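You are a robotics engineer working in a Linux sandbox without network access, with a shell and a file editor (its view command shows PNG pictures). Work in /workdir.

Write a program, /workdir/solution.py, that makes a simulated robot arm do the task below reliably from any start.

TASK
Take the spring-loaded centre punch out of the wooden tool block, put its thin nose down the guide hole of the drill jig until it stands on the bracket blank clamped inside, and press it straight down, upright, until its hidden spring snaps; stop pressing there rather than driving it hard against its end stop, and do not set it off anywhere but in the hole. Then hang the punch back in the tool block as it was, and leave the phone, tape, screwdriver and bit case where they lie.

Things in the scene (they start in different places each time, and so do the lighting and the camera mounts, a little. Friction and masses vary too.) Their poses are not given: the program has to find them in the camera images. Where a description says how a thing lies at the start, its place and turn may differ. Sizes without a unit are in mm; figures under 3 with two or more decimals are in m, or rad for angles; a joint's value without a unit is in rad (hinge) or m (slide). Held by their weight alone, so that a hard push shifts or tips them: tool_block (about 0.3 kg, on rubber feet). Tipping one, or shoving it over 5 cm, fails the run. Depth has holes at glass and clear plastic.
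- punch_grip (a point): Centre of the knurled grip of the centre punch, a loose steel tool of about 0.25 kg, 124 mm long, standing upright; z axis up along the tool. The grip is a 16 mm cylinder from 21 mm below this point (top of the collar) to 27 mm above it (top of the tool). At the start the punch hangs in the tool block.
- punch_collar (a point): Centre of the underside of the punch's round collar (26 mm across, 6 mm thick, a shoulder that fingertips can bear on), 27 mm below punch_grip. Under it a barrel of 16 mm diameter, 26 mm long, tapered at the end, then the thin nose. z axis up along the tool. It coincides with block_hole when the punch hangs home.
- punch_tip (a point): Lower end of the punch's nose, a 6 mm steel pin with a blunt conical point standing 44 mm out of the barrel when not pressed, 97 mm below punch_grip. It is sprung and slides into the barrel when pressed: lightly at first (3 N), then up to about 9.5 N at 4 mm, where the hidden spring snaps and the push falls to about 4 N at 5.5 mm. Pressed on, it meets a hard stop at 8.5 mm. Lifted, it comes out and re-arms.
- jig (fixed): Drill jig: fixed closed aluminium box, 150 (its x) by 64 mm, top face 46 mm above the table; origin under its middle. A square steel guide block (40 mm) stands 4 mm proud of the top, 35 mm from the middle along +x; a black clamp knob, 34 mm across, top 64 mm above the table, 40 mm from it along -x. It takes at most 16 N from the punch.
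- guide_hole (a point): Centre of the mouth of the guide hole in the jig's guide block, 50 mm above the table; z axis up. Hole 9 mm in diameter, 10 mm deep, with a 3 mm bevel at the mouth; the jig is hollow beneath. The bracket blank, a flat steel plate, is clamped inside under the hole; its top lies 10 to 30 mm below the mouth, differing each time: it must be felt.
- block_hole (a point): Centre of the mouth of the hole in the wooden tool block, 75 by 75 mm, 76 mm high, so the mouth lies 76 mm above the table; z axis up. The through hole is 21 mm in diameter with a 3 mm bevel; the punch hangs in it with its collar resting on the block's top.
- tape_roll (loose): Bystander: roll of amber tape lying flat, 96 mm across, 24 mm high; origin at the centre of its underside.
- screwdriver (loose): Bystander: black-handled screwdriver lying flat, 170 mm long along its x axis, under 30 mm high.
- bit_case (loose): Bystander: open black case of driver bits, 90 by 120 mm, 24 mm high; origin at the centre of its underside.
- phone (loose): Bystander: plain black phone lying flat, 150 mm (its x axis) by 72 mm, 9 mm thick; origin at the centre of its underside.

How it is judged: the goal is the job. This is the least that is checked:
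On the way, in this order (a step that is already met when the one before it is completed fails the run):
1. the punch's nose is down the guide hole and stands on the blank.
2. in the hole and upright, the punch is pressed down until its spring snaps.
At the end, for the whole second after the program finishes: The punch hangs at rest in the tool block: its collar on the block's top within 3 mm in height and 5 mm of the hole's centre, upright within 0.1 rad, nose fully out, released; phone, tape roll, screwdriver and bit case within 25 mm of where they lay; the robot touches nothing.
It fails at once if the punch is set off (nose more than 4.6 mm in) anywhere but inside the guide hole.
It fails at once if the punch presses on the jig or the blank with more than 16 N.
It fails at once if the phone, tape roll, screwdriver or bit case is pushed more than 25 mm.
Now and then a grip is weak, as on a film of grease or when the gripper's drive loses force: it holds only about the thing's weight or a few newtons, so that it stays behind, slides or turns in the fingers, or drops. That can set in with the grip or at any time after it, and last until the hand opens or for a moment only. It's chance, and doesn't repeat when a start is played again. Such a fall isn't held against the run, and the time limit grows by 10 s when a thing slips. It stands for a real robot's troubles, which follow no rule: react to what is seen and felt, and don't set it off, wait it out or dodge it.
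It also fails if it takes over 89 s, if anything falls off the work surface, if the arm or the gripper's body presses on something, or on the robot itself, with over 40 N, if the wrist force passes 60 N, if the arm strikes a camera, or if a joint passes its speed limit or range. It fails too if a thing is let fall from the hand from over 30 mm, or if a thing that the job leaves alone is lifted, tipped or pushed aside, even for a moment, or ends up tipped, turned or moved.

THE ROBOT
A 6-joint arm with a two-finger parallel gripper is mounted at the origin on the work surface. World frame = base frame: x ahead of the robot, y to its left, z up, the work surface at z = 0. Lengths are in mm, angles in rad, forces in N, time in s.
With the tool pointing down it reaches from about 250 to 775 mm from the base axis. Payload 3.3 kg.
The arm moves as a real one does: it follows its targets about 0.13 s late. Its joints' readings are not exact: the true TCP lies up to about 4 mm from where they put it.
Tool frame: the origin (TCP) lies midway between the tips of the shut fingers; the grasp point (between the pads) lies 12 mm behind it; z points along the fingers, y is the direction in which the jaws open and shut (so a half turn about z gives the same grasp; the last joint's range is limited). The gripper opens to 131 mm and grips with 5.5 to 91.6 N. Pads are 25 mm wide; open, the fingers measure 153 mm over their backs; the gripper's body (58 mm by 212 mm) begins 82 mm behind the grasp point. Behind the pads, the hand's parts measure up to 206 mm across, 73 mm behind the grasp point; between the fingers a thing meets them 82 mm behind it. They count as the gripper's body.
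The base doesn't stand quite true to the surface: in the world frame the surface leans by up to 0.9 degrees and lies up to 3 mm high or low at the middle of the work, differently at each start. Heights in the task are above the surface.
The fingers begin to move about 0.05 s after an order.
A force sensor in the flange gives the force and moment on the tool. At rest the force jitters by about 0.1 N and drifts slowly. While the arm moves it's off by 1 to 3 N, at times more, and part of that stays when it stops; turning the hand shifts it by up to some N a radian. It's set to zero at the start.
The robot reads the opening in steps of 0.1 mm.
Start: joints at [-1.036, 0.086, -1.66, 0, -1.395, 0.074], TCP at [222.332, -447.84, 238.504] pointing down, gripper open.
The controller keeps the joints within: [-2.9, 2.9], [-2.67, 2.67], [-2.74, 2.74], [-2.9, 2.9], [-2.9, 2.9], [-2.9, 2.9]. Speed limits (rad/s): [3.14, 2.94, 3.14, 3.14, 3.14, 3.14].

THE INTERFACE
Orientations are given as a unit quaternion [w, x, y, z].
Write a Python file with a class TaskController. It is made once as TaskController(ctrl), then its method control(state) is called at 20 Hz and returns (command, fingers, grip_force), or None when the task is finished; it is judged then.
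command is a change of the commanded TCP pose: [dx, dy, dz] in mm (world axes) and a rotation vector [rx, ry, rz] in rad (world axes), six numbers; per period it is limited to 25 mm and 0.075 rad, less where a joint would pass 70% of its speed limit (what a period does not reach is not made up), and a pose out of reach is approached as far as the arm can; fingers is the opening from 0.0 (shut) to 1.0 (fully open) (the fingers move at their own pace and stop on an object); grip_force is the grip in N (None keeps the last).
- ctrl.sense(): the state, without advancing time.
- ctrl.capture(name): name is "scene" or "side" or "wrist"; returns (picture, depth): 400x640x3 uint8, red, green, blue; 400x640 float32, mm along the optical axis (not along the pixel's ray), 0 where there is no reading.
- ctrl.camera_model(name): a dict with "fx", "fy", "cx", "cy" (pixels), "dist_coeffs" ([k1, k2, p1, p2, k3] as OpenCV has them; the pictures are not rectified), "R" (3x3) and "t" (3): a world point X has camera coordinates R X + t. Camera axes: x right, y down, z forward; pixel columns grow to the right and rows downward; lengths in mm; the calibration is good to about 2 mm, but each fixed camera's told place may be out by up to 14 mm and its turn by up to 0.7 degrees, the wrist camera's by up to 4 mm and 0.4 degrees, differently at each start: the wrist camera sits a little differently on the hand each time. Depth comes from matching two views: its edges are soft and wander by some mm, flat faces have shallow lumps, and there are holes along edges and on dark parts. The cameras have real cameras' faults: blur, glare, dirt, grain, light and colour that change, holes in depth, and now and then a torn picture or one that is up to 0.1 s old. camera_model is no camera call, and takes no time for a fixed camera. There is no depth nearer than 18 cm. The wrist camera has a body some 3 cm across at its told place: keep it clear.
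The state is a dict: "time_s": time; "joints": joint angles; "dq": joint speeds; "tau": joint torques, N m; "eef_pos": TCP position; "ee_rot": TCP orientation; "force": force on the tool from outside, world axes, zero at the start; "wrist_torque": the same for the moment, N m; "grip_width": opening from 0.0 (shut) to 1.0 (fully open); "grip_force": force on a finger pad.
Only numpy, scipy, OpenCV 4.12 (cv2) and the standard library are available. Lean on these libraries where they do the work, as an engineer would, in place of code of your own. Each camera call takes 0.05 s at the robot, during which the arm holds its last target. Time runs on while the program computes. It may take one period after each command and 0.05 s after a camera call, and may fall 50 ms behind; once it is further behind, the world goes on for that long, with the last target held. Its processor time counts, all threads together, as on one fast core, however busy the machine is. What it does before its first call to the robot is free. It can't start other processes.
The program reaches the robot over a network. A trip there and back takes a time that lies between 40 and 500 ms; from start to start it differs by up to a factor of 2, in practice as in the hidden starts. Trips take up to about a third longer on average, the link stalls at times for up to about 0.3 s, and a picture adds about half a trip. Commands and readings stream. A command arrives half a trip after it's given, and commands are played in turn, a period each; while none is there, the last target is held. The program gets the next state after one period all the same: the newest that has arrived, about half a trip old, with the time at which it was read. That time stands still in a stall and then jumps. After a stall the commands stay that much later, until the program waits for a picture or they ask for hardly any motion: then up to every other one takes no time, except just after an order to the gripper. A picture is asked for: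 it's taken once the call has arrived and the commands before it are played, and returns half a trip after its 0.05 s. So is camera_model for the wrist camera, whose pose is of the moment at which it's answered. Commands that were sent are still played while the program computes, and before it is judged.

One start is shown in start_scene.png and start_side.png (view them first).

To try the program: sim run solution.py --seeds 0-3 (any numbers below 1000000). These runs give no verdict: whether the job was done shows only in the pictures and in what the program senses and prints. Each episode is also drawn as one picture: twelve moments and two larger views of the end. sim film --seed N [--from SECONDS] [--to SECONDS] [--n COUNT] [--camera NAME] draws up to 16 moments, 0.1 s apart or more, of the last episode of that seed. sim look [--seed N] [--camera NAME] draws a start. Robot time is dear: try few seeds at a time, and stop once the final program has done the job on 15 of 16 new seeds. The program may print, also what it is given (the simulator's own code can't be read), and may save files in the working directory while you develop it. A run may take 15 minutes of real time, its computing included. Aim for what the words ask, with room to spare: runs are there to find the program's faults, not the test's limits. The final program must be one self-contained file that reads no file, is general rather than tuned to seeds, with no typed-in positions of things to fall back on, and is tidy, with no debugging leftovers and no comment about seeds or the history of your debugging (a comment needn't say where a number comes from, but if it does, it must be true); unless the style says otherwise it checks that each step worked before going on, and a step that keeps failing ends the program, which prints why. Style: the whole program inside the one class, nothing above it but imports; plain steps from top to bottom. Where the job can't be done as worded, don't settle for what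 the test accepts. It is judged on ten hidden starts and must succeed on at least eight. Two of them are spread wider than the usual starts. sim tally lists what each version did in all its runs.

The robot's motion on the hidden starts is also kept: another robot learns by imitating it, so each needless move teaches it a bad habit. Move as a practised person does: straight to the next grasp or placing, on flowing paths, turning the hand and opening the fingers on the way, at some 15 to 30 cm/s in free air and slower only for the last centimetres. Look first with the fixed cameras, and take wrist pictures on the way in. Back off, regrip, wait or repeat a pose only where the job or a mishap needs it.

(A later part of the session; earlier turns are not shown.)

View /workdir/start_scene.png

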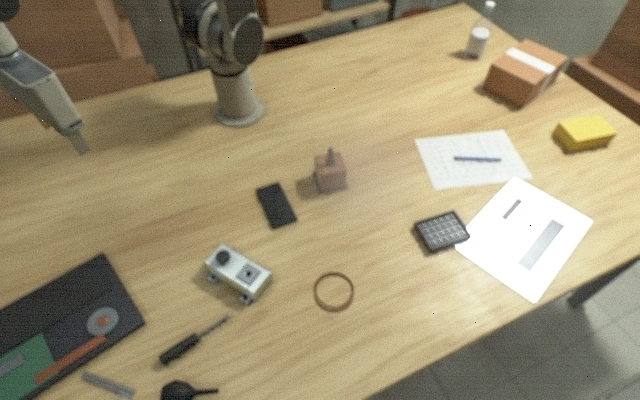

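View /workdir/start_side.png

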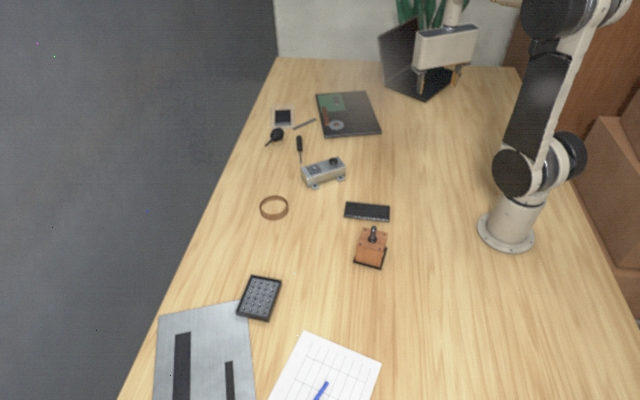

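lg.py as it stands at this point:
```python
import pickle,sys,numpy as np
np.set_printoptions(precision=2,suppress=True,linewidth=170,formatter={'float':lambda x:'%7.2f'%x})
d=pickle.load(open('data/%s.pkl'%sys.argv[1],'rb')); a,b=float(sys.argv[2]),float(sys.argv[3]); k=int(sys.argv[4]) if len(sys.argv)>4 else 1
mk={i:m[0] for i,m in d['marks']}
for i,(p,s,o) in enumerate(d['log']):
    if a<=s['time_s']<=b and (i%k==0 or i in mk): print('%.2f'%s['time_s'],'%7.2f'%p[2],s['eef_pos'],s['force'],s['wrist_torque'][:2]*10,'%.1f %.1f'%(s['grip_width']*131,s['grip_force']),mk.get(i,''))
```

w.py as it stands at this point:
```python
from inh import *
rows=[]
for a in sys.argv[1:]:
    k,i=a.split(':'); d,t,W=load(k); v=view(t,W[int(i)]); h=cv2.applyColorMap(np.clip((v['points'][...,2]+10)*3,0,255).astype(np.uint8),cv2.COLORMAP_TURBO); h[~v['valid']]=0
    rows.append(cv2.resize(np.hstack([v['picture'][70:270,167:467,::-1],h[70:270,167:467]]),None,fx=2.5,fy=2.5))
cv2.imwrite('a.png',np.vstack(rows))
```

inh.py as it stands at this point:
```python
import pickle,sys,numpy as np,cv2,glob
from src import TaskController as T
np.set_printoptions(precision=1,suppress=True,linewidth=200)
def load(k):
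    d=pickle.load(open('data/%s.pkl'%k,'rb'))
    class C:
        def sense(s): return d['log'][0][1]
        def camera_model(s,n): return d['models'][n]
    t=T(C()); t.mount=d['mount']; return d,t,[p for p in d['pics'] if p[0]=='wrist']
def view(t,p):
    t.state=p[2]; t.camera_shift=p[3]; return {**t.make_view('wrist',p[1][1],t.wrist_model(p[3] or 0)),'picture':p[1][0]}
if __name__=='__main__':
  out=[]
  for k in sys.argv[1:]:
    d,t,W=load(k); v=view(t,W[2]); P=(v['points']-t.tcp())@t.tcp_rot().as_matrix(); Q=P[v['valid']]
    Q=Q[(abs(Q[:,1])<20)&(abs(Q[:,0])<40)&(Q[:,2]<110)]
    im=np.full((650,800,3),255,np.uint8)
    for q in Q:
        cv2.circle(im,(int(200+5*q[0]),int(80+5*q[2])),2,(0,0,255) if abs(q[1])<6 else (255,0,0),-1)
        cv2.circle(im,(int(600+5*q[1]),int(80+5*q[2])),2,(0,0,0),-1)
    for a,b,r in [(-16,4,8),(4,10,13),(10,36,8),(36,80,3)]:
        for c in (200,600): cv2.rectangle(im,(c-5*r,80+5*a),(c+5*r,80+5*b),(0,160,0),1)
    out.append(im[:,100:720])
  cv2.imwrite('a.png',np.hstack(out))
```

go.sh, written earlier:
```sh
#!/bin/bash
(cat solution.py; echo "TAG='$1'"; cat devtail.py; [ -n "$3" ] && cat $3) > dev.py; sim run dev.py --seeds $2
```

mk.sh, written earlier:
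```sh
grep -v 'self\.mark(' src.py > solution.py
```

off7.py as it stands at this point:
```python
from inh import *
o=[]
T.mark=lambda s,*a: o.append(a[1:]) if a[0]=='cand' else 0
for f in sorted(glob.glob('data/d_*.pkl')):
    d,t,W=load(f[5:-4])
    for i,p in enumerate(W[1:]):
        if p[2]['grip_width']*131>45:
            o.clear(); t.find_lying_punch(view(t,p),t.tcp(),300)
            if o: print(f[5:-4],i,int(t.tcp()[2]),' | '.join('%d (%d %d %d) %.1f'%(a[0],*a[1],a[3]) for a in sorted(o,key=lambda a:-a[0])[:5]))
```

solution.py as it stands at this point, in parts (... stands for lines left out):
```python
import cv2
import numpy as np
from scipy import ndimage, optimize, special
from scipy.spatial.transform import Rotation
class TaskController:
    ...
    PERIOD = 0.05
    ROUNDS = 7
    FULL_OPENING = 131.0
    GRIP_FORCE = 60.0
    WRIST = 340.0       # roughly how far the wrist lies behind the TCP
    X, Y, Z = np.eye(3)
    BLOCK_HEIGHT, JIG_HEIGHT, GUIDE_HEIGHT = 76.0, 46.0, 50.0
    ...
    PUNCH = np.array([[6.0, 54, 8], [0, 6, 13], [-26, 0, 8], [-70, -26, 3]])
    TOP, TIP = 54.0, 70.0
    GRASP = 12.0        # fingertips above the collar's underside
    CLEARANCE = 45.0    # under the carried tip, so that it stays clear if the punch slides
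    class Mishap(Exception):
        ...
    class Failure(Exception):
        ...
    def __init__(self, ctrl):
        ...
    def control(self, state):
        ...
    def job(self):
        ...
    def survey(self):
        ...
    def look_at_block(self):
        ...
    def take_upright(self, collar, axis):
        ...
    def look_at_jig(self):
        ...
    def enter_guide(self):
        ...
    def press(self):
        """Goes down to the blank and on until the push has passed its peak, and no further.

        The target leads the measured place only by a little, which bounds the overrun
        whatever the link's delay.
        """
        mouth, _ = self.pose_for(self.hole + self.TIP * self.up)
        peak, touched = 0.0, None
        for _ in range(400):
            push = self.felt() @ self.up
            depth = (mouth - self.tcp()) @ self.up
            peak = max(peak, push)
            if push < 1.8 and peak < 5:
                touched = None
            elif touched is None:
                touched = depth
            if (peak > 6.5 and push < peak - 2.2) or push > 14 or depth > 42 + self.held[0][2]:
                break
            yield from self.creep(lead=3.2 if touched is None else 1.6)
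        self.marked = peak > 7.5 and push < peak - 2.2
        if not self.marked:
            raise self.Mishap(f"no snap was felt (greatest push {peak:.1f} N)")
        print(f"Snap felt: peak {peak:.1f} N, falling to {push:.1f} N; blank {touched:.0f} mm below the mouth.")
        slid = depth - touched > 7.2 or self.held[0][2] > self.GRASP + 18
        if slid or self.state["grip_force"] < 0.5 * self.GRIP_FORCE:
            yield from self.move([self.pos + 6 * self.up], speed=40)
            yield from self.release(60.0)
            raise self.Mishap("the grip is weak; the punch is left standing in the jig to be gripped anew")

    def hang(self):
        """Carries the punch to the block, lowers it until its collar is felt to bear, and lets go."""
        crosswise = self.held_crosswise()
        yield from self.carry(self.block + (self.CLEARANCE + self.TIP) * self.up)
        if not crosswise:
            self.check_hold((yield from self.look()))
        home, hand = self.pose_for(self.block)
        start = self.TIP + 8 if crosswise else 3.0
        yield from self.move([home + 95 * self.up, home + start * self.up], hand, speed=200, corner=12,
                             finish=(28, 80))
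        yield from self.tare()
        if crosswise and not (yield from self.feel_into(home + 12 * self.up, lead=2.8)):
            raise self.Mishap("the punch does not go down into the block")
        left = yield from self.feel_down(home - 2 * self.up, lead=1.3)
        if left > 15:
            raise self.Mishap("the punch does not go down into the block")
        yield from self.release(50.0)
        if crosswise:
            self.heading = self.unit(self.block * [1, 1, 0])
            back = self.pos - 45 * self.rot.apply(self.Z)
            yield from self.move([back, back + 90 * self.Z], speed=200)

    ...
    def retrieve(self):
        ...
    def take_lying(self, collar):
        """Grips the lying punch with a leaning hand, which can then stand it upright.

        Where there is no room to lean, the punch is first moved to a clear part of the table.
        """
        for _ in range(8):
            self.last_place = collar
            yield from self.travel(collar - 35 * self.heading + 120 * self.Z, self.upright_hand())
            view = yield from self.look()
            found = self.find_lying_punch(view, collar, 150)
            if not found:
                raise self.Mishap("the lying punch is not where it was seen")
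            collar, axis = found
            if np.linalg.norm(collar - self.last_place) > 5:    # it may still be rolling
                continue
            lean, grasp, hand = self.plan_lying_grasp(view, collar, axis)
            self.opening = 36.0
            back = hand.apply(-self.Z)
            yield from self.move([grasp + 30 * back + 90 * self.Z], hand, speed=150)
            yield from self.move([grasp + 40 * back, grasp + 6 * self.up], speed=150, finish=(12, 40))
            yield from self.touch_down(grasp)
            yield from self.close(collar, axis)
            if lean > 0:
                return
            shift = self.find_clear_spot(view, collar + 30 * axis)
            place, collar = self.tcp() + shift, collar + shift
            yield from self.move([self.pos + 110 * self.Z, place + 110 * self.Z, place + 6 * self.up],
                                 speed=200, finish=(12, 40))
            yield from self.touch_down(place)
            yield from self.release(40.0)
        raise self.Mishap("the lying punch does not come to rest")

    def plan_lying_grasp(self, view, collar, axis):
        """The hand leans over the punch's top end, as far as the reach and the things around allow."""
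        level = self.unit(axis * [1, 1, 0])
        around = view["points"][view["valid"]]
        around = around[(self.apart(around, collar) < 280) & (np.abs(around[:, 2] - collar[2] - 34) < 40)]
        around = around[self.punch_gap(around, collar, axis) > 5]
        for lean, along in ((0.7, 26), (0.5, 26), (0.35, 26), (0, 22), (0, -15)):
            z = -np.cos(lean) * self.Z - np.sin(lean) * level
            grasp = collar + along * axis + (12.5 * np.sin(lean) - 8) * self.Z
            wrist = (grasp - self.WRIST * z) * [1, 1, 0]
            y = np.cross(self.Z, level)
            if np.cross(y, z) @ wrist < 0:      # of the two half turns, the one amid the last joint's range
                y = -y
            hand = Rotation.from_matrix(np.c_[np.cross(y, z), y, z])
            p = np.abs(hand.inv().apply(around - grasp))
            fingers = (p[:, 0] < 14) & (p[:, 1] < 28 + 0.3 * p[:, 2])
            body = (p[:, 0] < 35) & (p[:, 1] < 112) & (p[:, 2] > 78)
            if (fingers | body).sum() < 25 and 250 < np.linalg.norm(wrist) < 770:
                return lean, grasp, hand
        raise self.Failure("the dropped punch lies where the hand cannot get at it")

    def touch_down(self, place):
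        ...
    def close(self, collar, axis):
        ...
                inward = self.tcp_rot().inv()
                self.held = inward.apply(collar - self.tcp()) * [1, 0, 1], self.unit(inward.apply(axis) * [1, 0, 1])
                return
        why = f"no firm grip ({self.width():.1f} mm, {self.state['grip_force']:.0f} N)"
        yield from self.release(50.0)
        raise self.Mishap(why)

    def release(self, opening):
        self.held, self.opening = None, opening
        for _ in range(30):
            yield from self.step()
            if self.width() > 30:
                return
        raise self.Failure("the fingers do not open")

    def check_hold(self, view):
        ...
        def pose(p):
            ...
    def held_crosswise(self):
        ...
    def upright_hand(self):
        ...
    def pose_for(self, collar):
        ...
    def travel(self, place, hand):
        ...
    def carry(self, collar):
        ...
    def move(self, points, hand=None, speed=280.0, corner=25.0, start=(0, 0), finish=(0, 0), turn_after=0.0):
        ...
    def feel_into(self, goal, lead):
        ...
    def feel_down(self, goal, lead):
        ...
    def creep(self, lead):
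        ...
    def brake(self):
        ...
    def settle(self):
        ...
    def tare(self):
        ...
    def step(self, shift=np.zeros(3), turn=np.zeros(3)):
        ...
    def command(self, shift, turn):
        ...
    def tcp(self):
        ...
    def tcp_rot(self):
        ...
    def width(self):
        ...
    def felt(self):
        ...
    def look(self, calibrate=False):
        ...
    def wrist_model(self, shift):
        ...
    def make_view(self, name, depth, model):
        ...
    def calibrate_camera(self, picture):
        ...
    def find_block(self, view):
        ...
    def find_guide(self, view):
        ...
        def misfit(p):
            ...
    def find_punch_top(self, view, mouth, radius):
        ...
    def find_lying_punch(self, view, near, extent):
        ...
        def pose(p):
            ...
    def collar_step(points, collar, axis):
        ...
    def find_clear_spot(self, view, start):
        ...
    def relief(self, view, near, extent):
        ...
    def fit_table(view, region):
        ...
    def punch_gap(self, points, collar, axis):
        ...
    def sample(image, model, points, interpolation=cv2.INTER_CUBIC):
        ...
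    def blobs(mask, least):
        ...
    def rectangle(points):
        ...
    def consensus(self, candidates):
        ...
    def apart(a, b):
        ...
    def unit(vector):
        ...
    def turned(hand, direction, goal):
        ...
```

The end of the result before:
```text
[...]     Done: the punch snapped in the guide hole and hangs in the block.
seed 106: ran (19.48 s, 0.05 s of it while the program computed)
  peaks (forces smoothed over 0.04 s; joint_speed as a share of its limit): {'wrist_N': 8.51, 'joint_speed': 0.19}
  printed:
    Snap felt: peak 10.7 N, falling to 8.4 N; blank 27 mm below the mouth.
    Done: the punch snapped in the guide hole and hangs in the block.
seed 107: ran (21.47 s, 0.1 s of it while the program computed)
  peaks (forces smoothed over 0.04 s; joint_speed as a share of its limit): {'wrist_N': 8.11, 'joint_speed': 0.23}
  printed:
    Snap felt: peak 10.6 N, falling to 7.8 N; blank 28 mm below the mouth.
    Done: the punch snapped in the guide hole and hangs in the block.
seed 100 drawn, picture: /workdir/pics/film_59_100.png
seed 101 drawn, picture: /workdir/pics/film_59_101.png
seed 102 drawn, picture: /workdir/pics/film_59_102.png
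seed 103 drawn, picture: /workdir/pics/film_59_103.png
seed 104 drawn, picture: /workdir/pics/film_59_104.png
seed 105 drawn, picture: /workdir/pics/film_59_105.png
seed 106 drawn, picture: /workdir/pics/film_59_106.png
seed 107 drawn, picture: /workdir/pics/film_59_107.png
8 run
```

```bash
cd /workdir; sim film --seed 36 --from 13.2 --to 15.5 --n 12 --camera wrist; python3 lg.py d_302695 22 23.2 2;  python3 lg.py d_302695 28.3 30.8 3
```

```text
picture: /workdir/pics/part_0_36.png
22.04   43.30 [ 710.06 -103.48   86.49] [   0.87    1.66   -0.75] [   0.13    0.28] 36.1 0.0 
22.14   29.23 [ 712.32 -103.70   82.77] [   1.49    1.50    1.82] [   0.03   -0.40] 36.1 0.0 
22.24   20.92 [ 712.90 -103.75   71.25] [   0.54    0.91    1.08] [   0.27   -0.20] 36.1 0.0 
22.33   16.80 [ 711.82 -103.64   56.64] [   1.28    1.80   -0.20] [   0.14   -0.05] 36.1 0.0 
22.44   12.87 [ 711.14 -103.59   39.75] [   0.52    1.24   -0.95] [  -0.03   -0.01] 36.1 0.0 
22.54    9.84 [ 710.85 -103.56   27.06] [   2.26    0.11   -0.50] [   0.07   -0.19] 36.1 0.0 
22.64   12.85 [ 711.75 -103.95   22.14] [  -0.23    1.73   -2.46] [   0.33    1.77] 35.9 0.0 
22.74   21.77 [ 712.08 -103.98   16.61] [   0.76    1.39   -0.80] [  -0.25   -0.21] 35.9 0.1 
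22.84   30.70 [ 711.17 -103.92   11.53] [   0.64    0.12   -0.06] [  -0.48   -0.17] 35.9 0.1 
22.94   33.71 [ 710.91 -103.88    9.97] [   2.02    1.17    0.24] [  -0.36   -0.46] 35.9 0.1 
23.04   37.15 [ 710.76 -103.86   10.56] [   2.39    1.34   -1.51] [  -0.45   -1.17] 35.9 0.1 
23.14   47.22 [ 708.17 -103.63   16.94] [   0.90    0.05   -3.21] [  -0.22    0.21] 35.9 0.1 
28.34   94.74 [ 711.00 -104.06  117.53] [   0.85    1.34    0.33] [   0.06   -0.02] 36.1 0.0 
28.49   72.67 [ 713.68 -104.29  107.47] [   1.67    0.88    1.15] [   0.17   -0.57] 36.1 0.0 
28.64   50.60 [ 711.88 -104.12   83.77] [   1.40    1.01   -0.02] [   0.06    0.12] 36.1 0.0 
28.79   29.17 [ 711.50 -104.08   60.95] [   0.28    1.48    0.61] [  -0.01   -0.12] 36.1 0.0 
28.93   18.70 [ 711.74 -104.09   40.54] [   1.29    1.51    0.97] [   0.12   -0.18] 36.1 0.0 
29.09   12.82 [ 711.10 -103.78   22.02] [   1.36    2.00   -0.44] [  -0.01   -0.13] 36.1 0.0 
29.24    8.80 [ 711.74 -103.82   14.94] [   1.92    1.27   -0.48] [   0.24   -0.11] 36.1 0.0 
29.39    8.80 [ 712.11 -103.84   10.25] [   1.52    1.50    0.15] [   0.17   -0.08] 36.1 0.0 
29.54    8.15 [ 711.77 -103.75    7.89] [   1.29    1.42   -0.08] [   0.10   -0.05] 36.1 0.0 
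29.68    7.17 [ 712.04 -103.69    7.83] [   1.39    1.48    0.32] [   0.05   -0.08] 36.1 0.0 
29.83    6.20 [ 712.06 -103.70    6.93] [   1.48    1.32    0.38] [   0.06   -0.30] 36.1 0.0 
29.99    5.22 [ 711.74 -103.65    5.49] [   1.62    0.72    0.10] [   0.19   -0.16] 36.1 0.0 
30.13    4.25 [ 711.78 -103.65    4.58] [   1.29    0.72    0.25] [   0.23   -0.25] 36.1 0.0 
30.29    3.27 [ 711.82 -103.66    3.61] [   1.63    1.17    0.44] [   0.12   -0.07] 36.1 0.0 
30.44    3.27 [ 711.77 -103.66    2.60] [   1.36    1.15    0.31] [  -0.02   -0.11] 36.1 0.0 
30.59    3.27 [ 711.73 -103.66    2.06] [   1.35    1.10    0.19] [   0.12   -0.10] 22.5 0.0 
30.68    4.56 [ 711.79 -103.65    2.05] [   1.63    1.43    0.11] [   0.12   -0.24] 15.0 60.0 held
30.74    6.73 [ 711.80 -103.65    2.07] [   1.79    1.20    0.19] [   0.18   -0.18] 15.0 60.0
```

View /workdir/pics/part_0_36.png

```bash
cd /workdir; python3 lg.py d_302695 22.4 22.7; python3 w.py d_302695:3 d_302695:5
```

View /workdir/a.png

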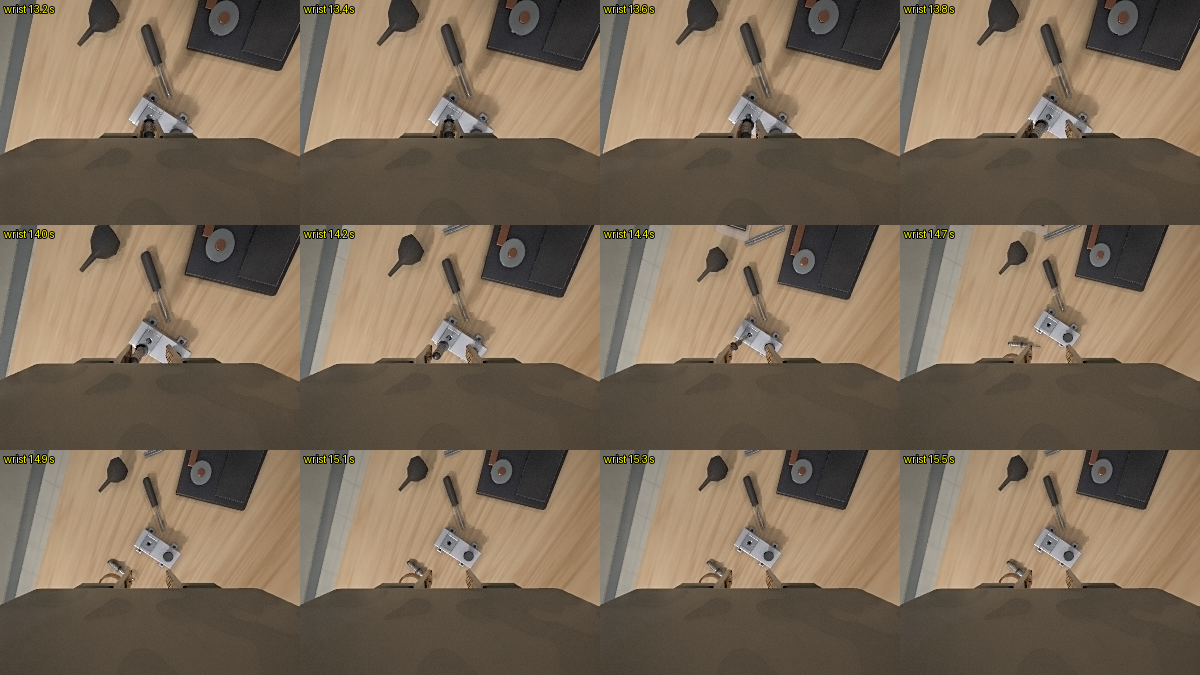

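```text
22.44   12.87 [ 711.14 -103.59   39.75] [   0.52    1.24   -0.95] [  -0.03   -0.01] 36.1 0.0 
22.49   10.91 [ 711.02 -103.60   32.88] [   1.14    0.85    0.60] [   0.12   -0.06] 36.1 0.0 
22.54    9.84 [ 710.85 -103.56   27.06] [   2.26    0.11   -0.50] [   0.07   -0.19] 36.1 0.0 
22.59   10.93 [ 711.16 -103.76   23.71] [  -1.82   -1.95   34.79] [   1.52   10.18] 35.9 17.7 
22.64   12.85 [ 711.75 -103.95   22.14] [  -0.23    1.73   -2.46] [   0.33    1.77] 35.9 0.0 
22.69   16.58 [ 712.50 -104.01   19.65] [   0.93    1.32   -1.64] [   0.54    0.17] 35.9 0.0
```

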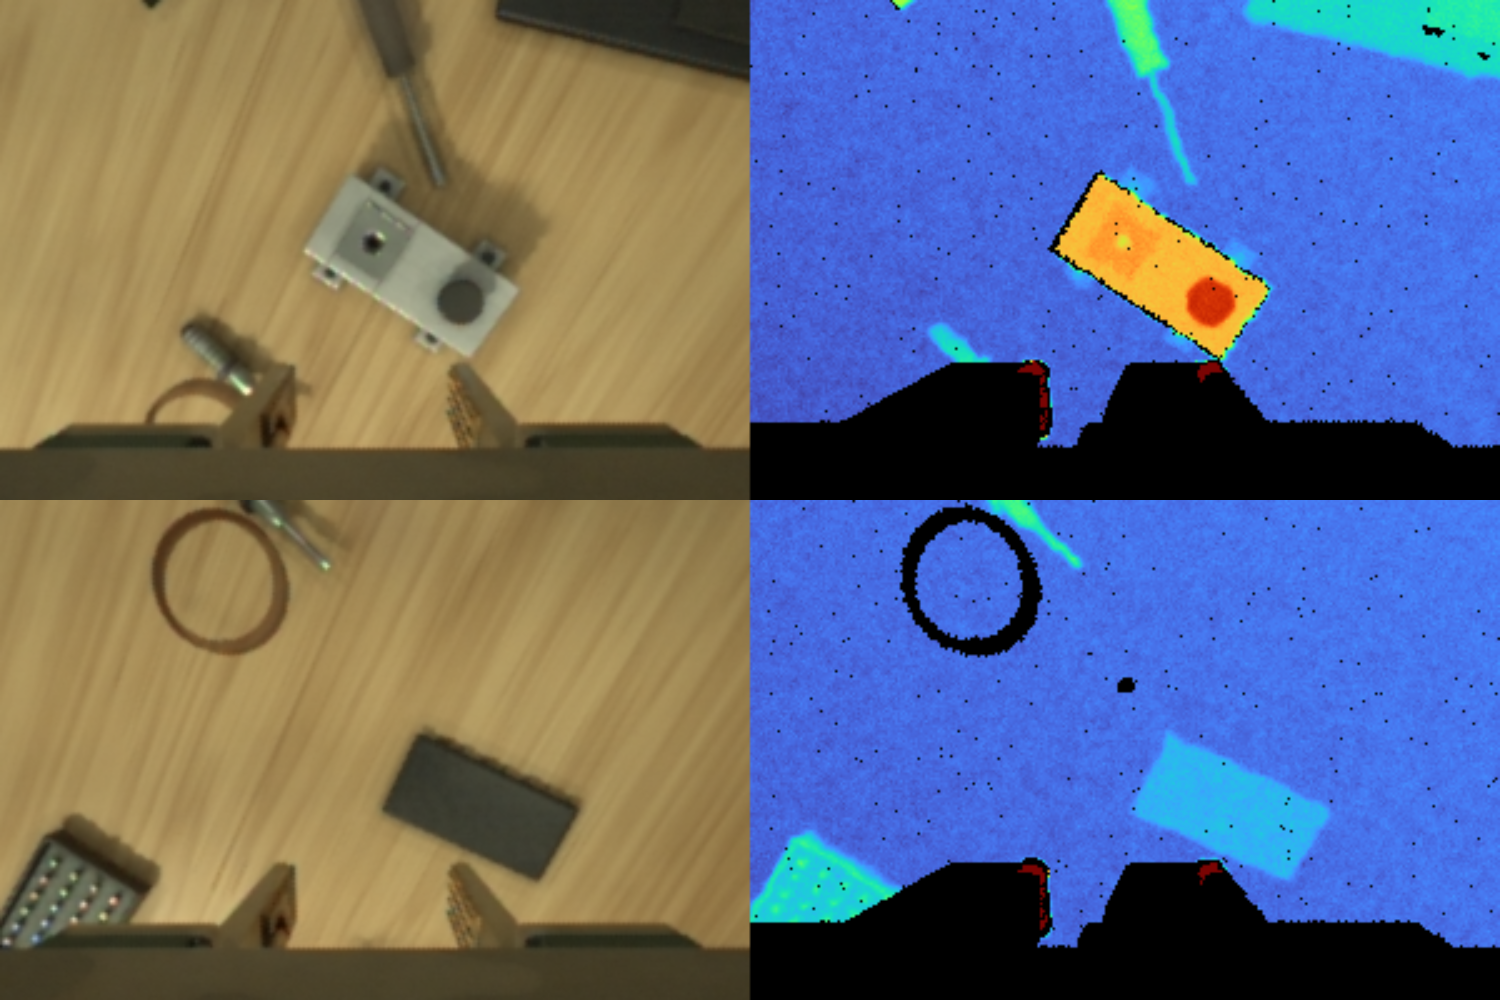

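```bash
cd /workdir; python3 - <<'E'
s=open('src.py').read()
def rep(a,b):
    global s
    assert s.count(a)==1,(s.count(a),a); s=s.replace(a,b)
def span(a,b,new):
    global s
    i=s.index(a); j=s.index(b,i); s=s[:i]+new+s[j:]
span("        slid = depth - touched","    def hang(",'''        if depth - touched > 7.2 or self.state["grip_force"] < 0.5 * self.GRIP_FORCE:
            print("The grip was weak in the press; gripping anew.")
            yield from self.regrip()

''')
rep('''    def release(self, opening):''','''    def regrip(self):
        """Opens just a little and shuts again; the fingertips stay over the collar, so it cannot topple."""
        for _ in range(3):
            self.opening = 23.0
            for _ in range(4):
                yield from self.step()
            self.opening = 0.0
            for tick in range(15):
                yield from self.step()
                if tick > 3 and self.state["grip_force"] > 0.7 * self.GRIP_FORCE:
                    return
        raise self.Mishap("the grip stays weak")

    def release(self, opening):''')
span("        around = view[\"points\"][view[\"valid\"]]\n        around = around[(self.apart(around, collar) < 280)","        for lean, along in",'''        seen = view["points"][view["valid"]]
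        seen = seen[(self.apart(seen, collar) < 280) & (np.abs(seen[:, 2] - collar[2] - 34) < 40)]
        grid, relief, _ = self.relief(view, collar, 80)
        unseen = grid[ndimage.binary_opening(np.isnan(relief), np.ones((2, 2)))]    # the tape gives no depth
        around = np.vstack([seen, unseen, unseen + 10 * self.Z])
        around = around[self.punch_gap(around, collar, axis) > 5]
''')
rep("(fingers | body).sum() < 25","(fingers | body).sum() < 20")
rep("collar - 35 * self.heading + 120","collar - 55 * self.heading + 120")
rep("self.opening = 36.0","self.opening = 32.0")
rep("28 + 0.3 * p[:, 2]","26 + 0.3 * p[:, 2]")
rep("grasp + 6 * self.up], speed=150, finish=(12, 40))","grasp + 6 * self.up], speed=150, finish=(28, 40))")
open('src.py','w').write(s)
E
sh mk.sh; cat > off8.py <<'E'
from inh import *
T.mark=lambda s,*a:0
for f in sorted(glob.glob('data/d_*.pkl')):
    d,t,W=load(f[5:-4])
    for i,p in enumerate(W[1:]):
        if p[2]['grip_width']*131>38 and p[2]['eef_pos'][2]<145:
            v=view(t,p); r=t.find_lying_punch(v,t.tcp(),150)
            if r:
                try: o=t.plan_lying_grasp(v,*r)[:2]
                except Exception as e: o=repr(e)
                print(f,i,r[0],o)
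E
python3 off8.py; cat > i1.py <<'E'

_Rec2 = TaskController
class TaskController(_Rec2):
    on=0
    def press(s):
        s.on+=1
        yield from super().press()
    def command(s,shift,turn):
        c,f,g=super().command(shift,turn)
        if s.on==1 and s.opening>20: s.on=2
        if s.on==1: f=15.88/131
        return c,f,g
E
./go.sh d 36-37 i1.py | cut -c1-130 | grep -v -e cal
```

```text
data/d_261231.pkl 1 [ 522.9 -203.8   19.8] (0.5, array([ 509.6, -226. ,   15.5]))
data/d_265758.pkl 2 [605.6  -5.1  15.8] (0.7, array([597.1, -29.5,  13.2]))
data/d_287422.pkl 2 [558.9 -26.5  14.8] (0.7, array([572. ,  -4.2,  12.3]))
data/d_291444.pkl 1 [614.7  25.8  19.6] (0.5, array([629.5,  47.1,  15.3]))
data/d_302695.pkl 5 [690.9 -97.   12.9] Failure('the dropped punch lies where the hand cannot get at it')
data/d_302695.pkl 7 [691.4 -97.   12.9] Failure('the dropped punch lies where the hand cannot get at it')
data/d_302695.pkl 8 [ 527.1 -114.8   14.4] (0.5, array([ 551.9, -122.5,    9.9]))
data/d_302885.pkl 1 [552.4  14.1  16.9] (0, array([554.5,  -7.7,  11.2]))
data/d_321510.pkl 1 [558.9  89.9  18.3] (0, array([570.4, 108.5,   8.2]))
data/d_321510.pkl 2 [551.7 -73.3  19.4] (0.7, array([565.3, -51.3,  16.7]))
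seed 36: ran (22.61 s, 0.12 s of it while the program computed)
  peaks (forces smoothed over 0.04 s; joint_speed as a share of its limit): {'wrist_N': 8.2, 'joint_speed': 0.26}
  printed:
    4.14 block [452.73 282.37] [74.28 74.12]
    5.89 held [ 0.14  0.   11.51] [ 0.  0. -1.]
    9.36 hold [-0.    0.   11.97] [ 0.01 -0.   -1.  ] [-0.52  0.   81.97] 128 29 1 [14.91 43.35 14.91 14.91]
    9.36 guide [ 632.7  -248.86    1.45   50.01] 1019 0.857
    13.16 press 11.036 7.09 12.079 20.486
    Snap felt: peak 11.0 N, falling to 7.1 N; blank 12 mm below the mouth.
    The grip was weak in the press; gripping anew.
    17.43 hold [ 0.19  0.   11.86] [ 0.01 -0.   -1.  ] [-0.25  0.   81.85] 101 20 1 [19.09 17.21 16.41 16.41]
    19.77 hang 0.227 [0.06 0.31 0.17]
    21.21 block [453.19 282.6 ] [75.24 74.17]
    Done: the punch snapped in the guide hole and hangs in the block.
    key d_302695
seed 37: ran (21.48 s, 0.11 s of it while the program computed)
  peaks (forces smoothed over 0.04 s; joint_speed as a share of its limit): {'wrist_N': 8.18, 'joint_speed': 0.18}
  printed:
    2.67 block [ 505.25 -211.26] [74.99 74.12]
    4.17 held [-0.5   0.   11.97] [ 0.  0. -1.]
    7.22 hold [-1.15  0.   12.  ] [ 0.02 -0.   -1.  ] [-2.55  0.   81.99] 149 56 1 [14.87 46.09 14.87 17.77]
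    7.22 guide [612.12 203.17   0.25  50.15] 969 0.894
    12.37 press 10.258 7.202 16.081 35.187
    Snap felt: peak 10.3 N, falling to 7.2 N; blank 16 mm below the mouth.
    The grip was weak in the press; gripping anew.
    16.51 hold [-0.27  0.    9.72] [-0.04 -0.   -1.  ] [ 2.48  0.   79.67] 152 52 1 [23.02 23.02 23.02 23.02]
    18.66 hang 1.656 [-0.83  0.47  4.85]
    20.10 block [ 504.87 -210.72] [75.01 74.48]
    Done: the punch snapped in the guide hole and hangs in the block.
    key d_302329
seed 36 drawn, picture: /workdir/pics/film_61_36.png
seed 37 drawn, picture: /workdir/pics/film_61_37.png
2 run
```

```bash
cd /workdir; sed -i 's/self.feel_down(home - 2 \* self.up, lead=1.3)/self.feel_down(home - 7 * self.up, lead=1.3)/; s/        if left > 15:/        if left > 20:/' src.py; sh mk.sh; (cat inj.py; echo "MODES=['mid']") > i1.py; ./go.sh d 40-41 i1.py | grep -v -e cand -e 'cal ' -e 'hold ' | cut -c1-140
```

```bash
cd /workdir; sim run solution.py --seeds 200-207 | grep -v drawn
```

```text
seed 40: ran (52.01 s, 0.75 s of it while the program computed)
  peaks (forces smoothed over 0.04 s; joint_speed as a share of its limit): {'wrist_N': 8.57, 'joint_speed': 0.48}
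  printed:
    MODE mid
    2.64 block [ 527.55 -228.86] [74.23 74.04]
    4.19 held [-0.58  0.   11.98] [ 0.  0. -1.]
    Mishap at 6.0 s: the punch slipped out of the fingers
    8.89 lying 0.7 [528.17 -11.3   12.89] [ 0.05  0.99 -0.11] [529.4   14.53  10.2 ]
    15.80 held [-21.35   0.    14.35] [ 0.83  0.   -0.56]
    24.40 blocked 13.114 [-0.27 -1.77  3.26]
    27.90 hang 13.551 [ 0.85 -0.08  5.27]
    32.16 block [ 525.74 -229.42] [74.66 74.31]
    33.61 held [-0.31  0.   12.18] [-0.  0. -1.]
    36.54 guide [526.26 173.77   2.56  50.  ] 1003 0.942
    38.74 blocked 0.661 [-0.05 -2.5   0.95]
    43.09 press 10.247 7.29 29.877 34.461
    Snap felt: peak 10.2 N, falling to 7.3 N; blank 30 mm below the mouth.
    49.03 hang 7.098 [-0.58  0.58  6.25]
    50.62 block [ 525.26 -228.72] [75.18 74.13]
    Done: the punch snapped in the guide hole and hangs in the block.
    key d_293222
seed 41: ran (50.93 s, 0.67 s of it while the program computed)
  peaks (forces smoothed over 0.04 s; joint_speed as a share of its limit): {'wrist_N': 9.73, 'joint_speed': 0.52}
  printed:
    MODE mid
    3.86 block [483.71 187.03] [75.74 73.19]
    5.36 held [-0.54  0.   11.93] [ 0.  0. -1.]
    Mishap at 7.2 s: the punch slipped out of the fingers
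    10.46 lying 0.35 [624.42  20.15  20.38] [ 0.52 -0.85 -0.1 ] [637.95  -1.92  14.17]
    14.57 held [-26.68  -0.     2.18] [ 0.97  0.   -0.25]
    24.18 blocked 6.969 [-1.46  1.71  3.11]
    26.18 blocked 2.396 [-1.79  1.38  3.64]
    30.48 hang 2.492 [-1.55  0.5   7.69]
    34.92 block [483.17 188.37] [74.7  73.84]
    36.38 held [-0.56 -0.   12.41] [ 0.  0. -1.]
    39.06 guide [678.91 -56.44   0.38  49.73] 1018 0.862
    42.96 press 10.872 8.429 22.45 26.919
    Snap felt: peak 10.9 N, falling to 8.4 N; blank 22 mm below the mouth.
    48.10 hang 6.806 [-1.55 -0.1   5.29]
    49.53 block [481.76 187.72] [74.31 73.93]
    Done: the punch snapped in the guide hole and hangs in the block.
    key d_298062
seed 40 drawn, picture: /workdir/pics/film_63_40.png
seed 41 drawn, picture: /workdir/pics/film_63_41.png
2 run
```

```text
seed 200: ran (19.99 s, 0.1 s of it while the program computed)
  peaks (forces smoothed over 0.04 s; joint_speed as a share of its limit): {'wrist_N': 8.31, 'joint_speed': 0.22}
  printed:
    Snap felt: peak 10.4 N, falling to 7.5 N; blank 13 mm below the mouth.
    Done: the punch snapped in the guide hole and hangs in the block.
seed 201: ran (23.89 s, 0.17 s of it while the program computed)
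  peaks (forces smoothed over 0.04 s; joint_speed as a share of its limit): {'wrist_N': 10.56, 'joint_speed': 0.23}
  printed:
    Snap felt: peak 10.6 N, falling to 7.9 N; blank 32 mm below the mouth.
    Done: the punch snapped in the guide hole and hangs in the block.
seed 202: ran (24.55 s, 0.11 s of it while the program computed)
  peaks (forces smoothed over 0.04 s; joint_speed as a share of its limit): {'wrist_N': 13.3, 'joint_speed': 0.23}
  printed:
    Mishap at 6.4 s: the punch slipped out of the fingers
    Snap felt: peak 10.7 N, falling to 8.4 N; blank 23 mm below the mouth.
    Done: the punch snapped in the guide hole and hangs in the block.
seed 203: ran (20.24 s, 0.1 s of it while the program computed)
  peaks (forces smoothed over 0.04 s; joint_speed as a share of its limit): {'wrist_N': 8.44, 'joint_speed': 0.22}
  printed:
    Snap felt: peak 11.1 N, falling to 7.4 N; blank 14 mm below the mouth.
    Done: the punch snapped in the guide hole and hangs in the block.
seed 204: ran (19.5 s, 0.11 s of it while the program computed)
  peaks (forces smoothed over 0.04 s; joint_speed as a share of its limit): {'wrist_N': 8.07, 'joint_speed': 0.21}
  printed:
    Snap felt: peak 10.4 N, falling to 8.1 N; blank 26 mm below the mouth.
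    Done: the punch snapped in the guide hole and hangs in the block.
seed 205: ran (19.92 s, 0.1 s of it while the program computed)
  peaks (forces smoothed over 0.04 s; joint_speed as a share of its limit): {'wrist_N': 8.44, 'joint_speed': 0.21}
  printed:
    Snap felt: peak 10.5 N, falling to 6.6 N; blank 13 mm below the mouth.
    Done: the punch snapped in the guide hole and hangs in the block.
seed 206: ran (18.85 s, 0.05 s of it while the program computed)
  peaks (forces smoothed over 0.04 s; joint_speed as a share of its limit): {'wrist_N': 9.55, 'joint_speed': 0.2}
  printed:
    Snap felt: peak 10.9 N, falling to 7.2 N; blank 29 mm below the mouth.
    Done: the punch snapped in the guide hole and hangs in the block.
seed 207: ran (21.95 s, 0.05 s of it while the program computed)
  peaks (forces smoothed over 0.04 s; joint_speed as a share of its limit): {'wrist_N': 8.44, 'joint_speed': 0.24}
  printed:
    Snap felt: peak 10.3 N, falling to 6.7 N; blank 20 mm below the mouth.
    Done: the punch snapped in the guide hole and hangs in the block.
8 run
```

```bash
cd /workdir; sim run solution.py --seeds 208-215 | grep -v drawn; ls -t pics | grep -e _202 -e _201
```

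```text
seed 208: ran (23.91 s, 0.06 s of it while the program computed)
  peaks (forces smoothed over 0.04 s; joint_speed as a share of its limit): {'wrist_N': 11.57, 'joint_speed': 0.23}
  printed:
    Snap felt: peak 10.7 N, falling to 7.0 N; blank 26 mm below the mouth.
    Done: the punch snapped in the guide hole and hangs in the block.
seed 209: ran (19.62 s, 0.11 s of it while the program computed)
  peaks (forces smoothed over 0.04 s; joint_speed as a share of its limit): {'wrist_N': 8.37, 'joint_speed': 0.18}
  printed:
    Snap felt: peak 10.6 N, falling to 6.6 N; blank 25 mm below the mouth.
    Done: the punch snapped in the guide hole and hangs in the block.
seed 210: ran (19.67 s, 0.1 s of it while the program computed)
  peaks (forces smoothed over 0.04 s; joint_speed as a share of its limit): {'wrist_N': 9.78, 'joint_speed': 0.19}
  printed:
    Snap felt: peak 10.6 N, falling to 7.6 N; blank 14 mm below the mouth.
    Done: the punch snapped in the guide hole and hangs in the block.
seed 211: ran (21.1 s, 0.1 s of it while the program computed)
  peaks (forces smoothed over 0.04 s; joint_speed as a share of its limit): {'wrist_N': 7.84, 'joint_speed': 0.24}
  printed:
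    Snap felt: peak 10.5 N, falling to 6.4 N; blank 17 mm below the mouth.
    Done: the punch snapped in the guide hole and hangs in the block.
seed 212: ran (23.25 s, 0.06 s of it while the program computed)
  peaks (forces smoothed over 0.04 s; joint_speed as a share of its limit): {'wrist_N': 7.91, 'joint_speed': 0.18}
  printed:
    Mishap at 4.9 s: the punch slipped out of the fingers
    Snap felt: peak 10.4 N, falling to 7.2 N; blank 19 mm below the mouth.
    Done: the punch snapped in the guide hole and hangs in the block.
seed 213: ran (19.97 s, 0.05 s of it while the program computed)
  peaks (forces smoothed over 0.04 s; joint_speed as a share of its limit): {'wrist_N': 8.31, 'joint_speed': 0.19}
  printed:
    Snap felt: peak 10.9 N, falling to 8.7 N; blank 23 mm below the mouth.
    Done: the punch snapped in the guide hole and hangs in the block.
seed 214: ran (19.57 s, 0.05 s of it while the program computed)
  peaks (forces smoothed over 0.04 s; joint_speed as a share of its limit): {'wrist_N': 7.84, 'joint_speed': 0.2}
  printed:
    Snap felt: peak 11.0 N, falling to 8.5 N; blank 18 mm below the mouth.
    Done: the punch snapped in the guide hole and hangs in the block.
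seed 215: ran (21.3 s, 0.16 s of it while the program computed)
  peaks (forces smoothed over 0.04 s; joint_speed as a share of its limit): {'wrist_N': 8.51, 'joint_speed': 0.2}
  printed:
    Snap felt: peak 10.9 N, falling to 8.5 N; blank 17 mm below the mouth.
    The grip was weak in the press; gripping anew.
    Done: the punch snapped in the guide hole and hangs in the block.
8 run
film_71_202.png
film_71_201.png
```

```bash
cd /workdir; python3 - <<'E'
import cv2,glob,numpy as np,os
o=[]
for s in range(200,216):
    f=max(glob.glob('pics/film_*_%d.png'%s),key=os.path.getmtime); im=cv2.imread(f); c=im[675+150:675+290,200:400]
    c=cv2.resize(c,None,fx=2,fy=2); cv2.putText(c,str(s),(5,22),0,.7,(0,255,255),2); o.append(c)
cv2.imwrite('a.png',np.vstack([np.hstack(o[i:i+4]) for i in range(0,16,4)]))
E
sim tally | tail -8; grep -n -i -e seed -e "mark(" -e debug solution.py; awk 'length>120' solution.py; wc -l solution.py
```

View /workdir/a.png

View /workdir/pics/film_71_202.png

```text
version 18, dev.py: 6 runs, on seeds 30-35; peak wrist force 11 N, highest fall 0 mm, largest shift of a thing to be left alone 0 mm
version 19, dev.py: 2 runs, on seeds 36-37; peak wrist force 9 N, highest fall 34 mm, largest shift of a thing to be left alone 224 mm
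version 20, dev.py: 2 runs, on seeds 36-37; peak wrist force 8 N, highest fall 35 mm, largest shift of a thing to be left alone 0 mm
version 21, dev.py: 1 runs, on seeds 36; peak wrist force 49 N, highest fall 32 mm, largest shift of a thing to be left alone 4 mm
version 22, solution.py: 8 runs, on seeds 100-107; peak wrist force 11 N, highest fall 0 mm, largest shift of a thing to be left alone 0 mm
version 23, dev.py: 2 runs, on seeds 36-37; peak wrist force 8 N, highest fall 0 mm, largest shift of a thing to be left alone 0 mm
version 24, dev.py: 2 runs, on seeds 40-41; peak wrist force 10 N, highest fall 100 mm, largest shift of a thing to be left alone 0 mm
version 25, solution.py as it stands: 16 runs, on seeds 200-215; peak wrist force 13 N, highest fall 0 mm, largest shift of a thing to be left alone 0 mm
734 solution.py
```

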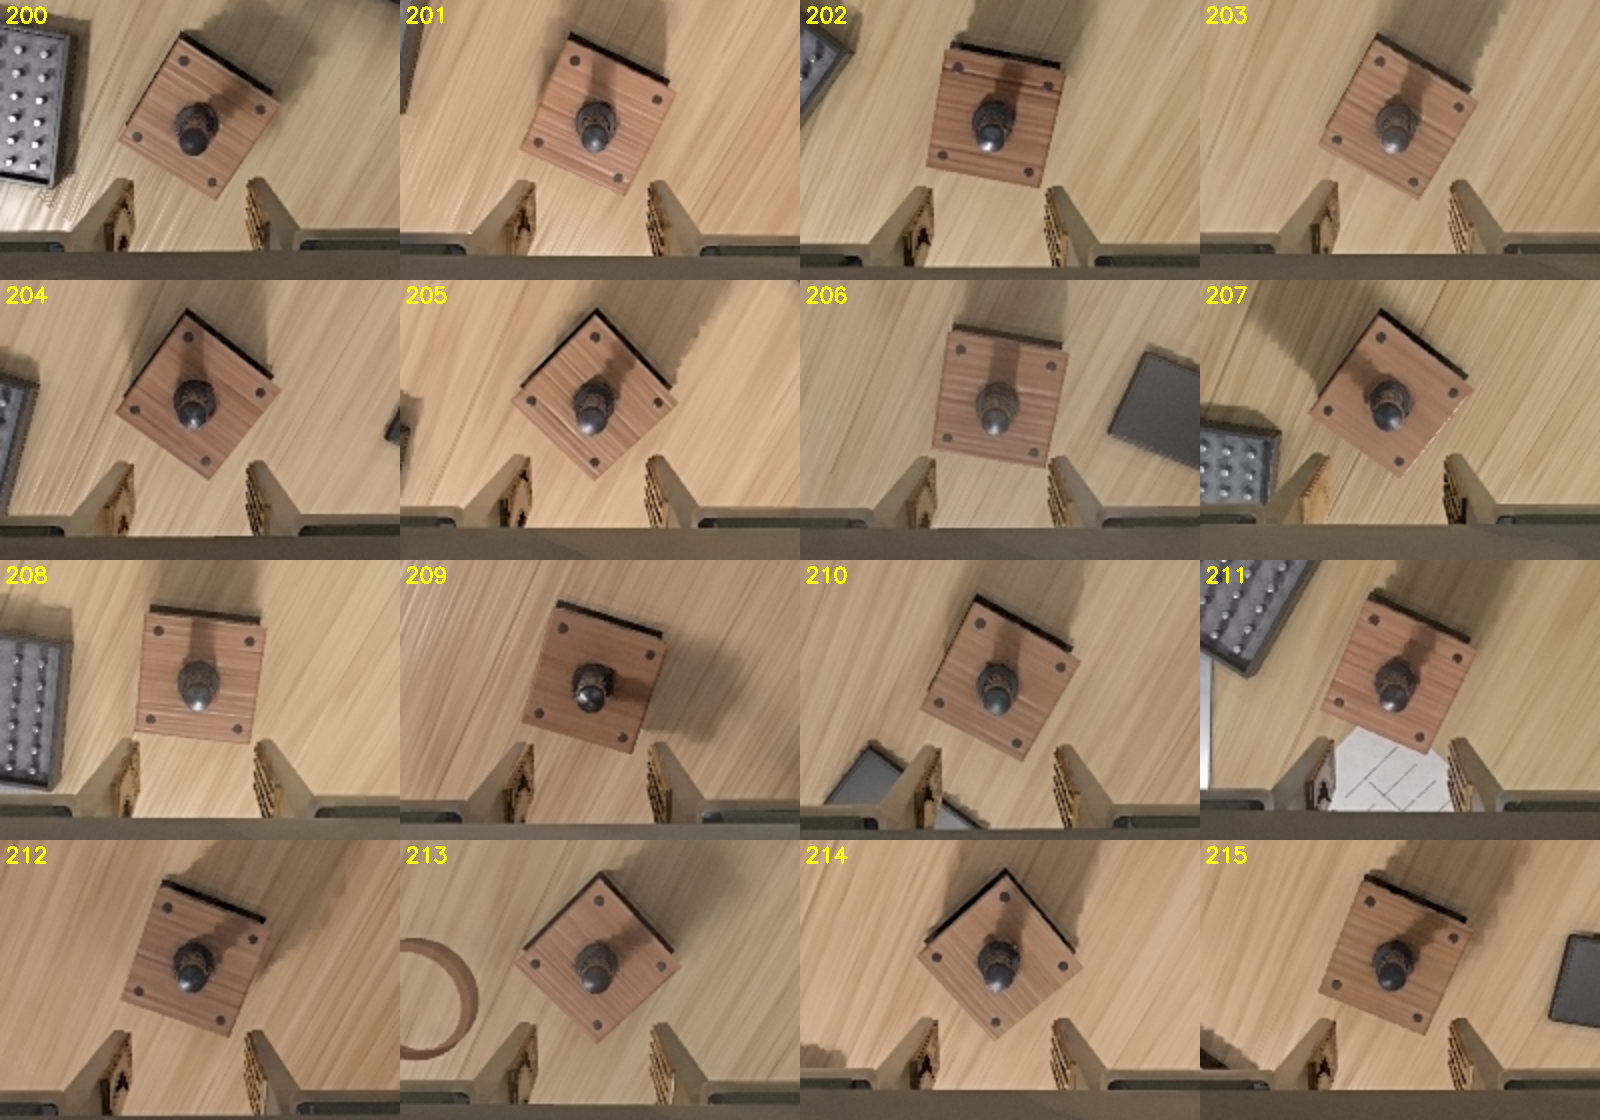

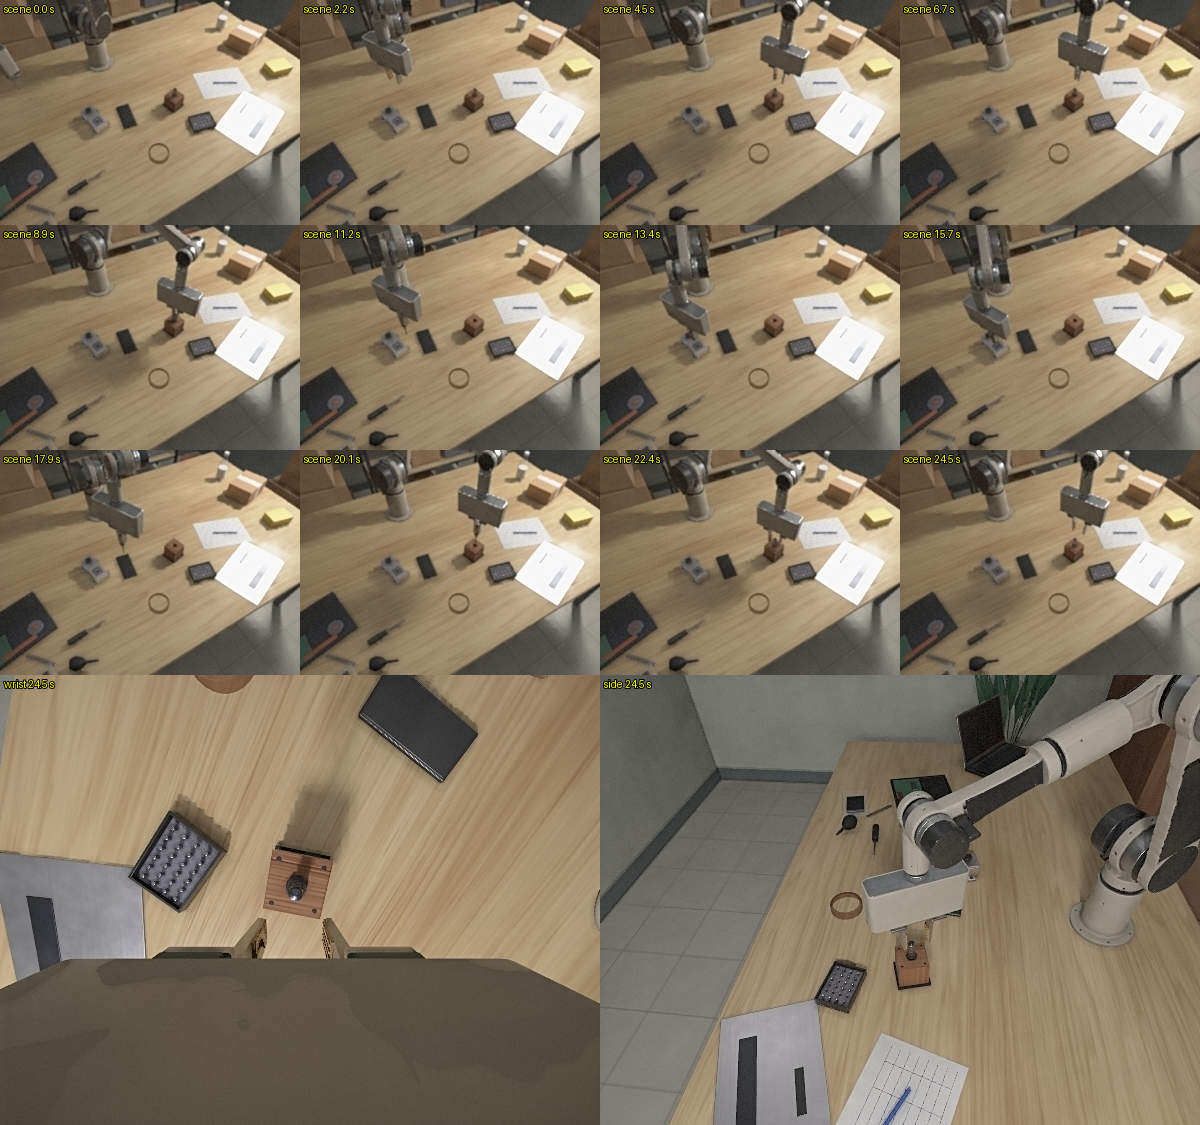

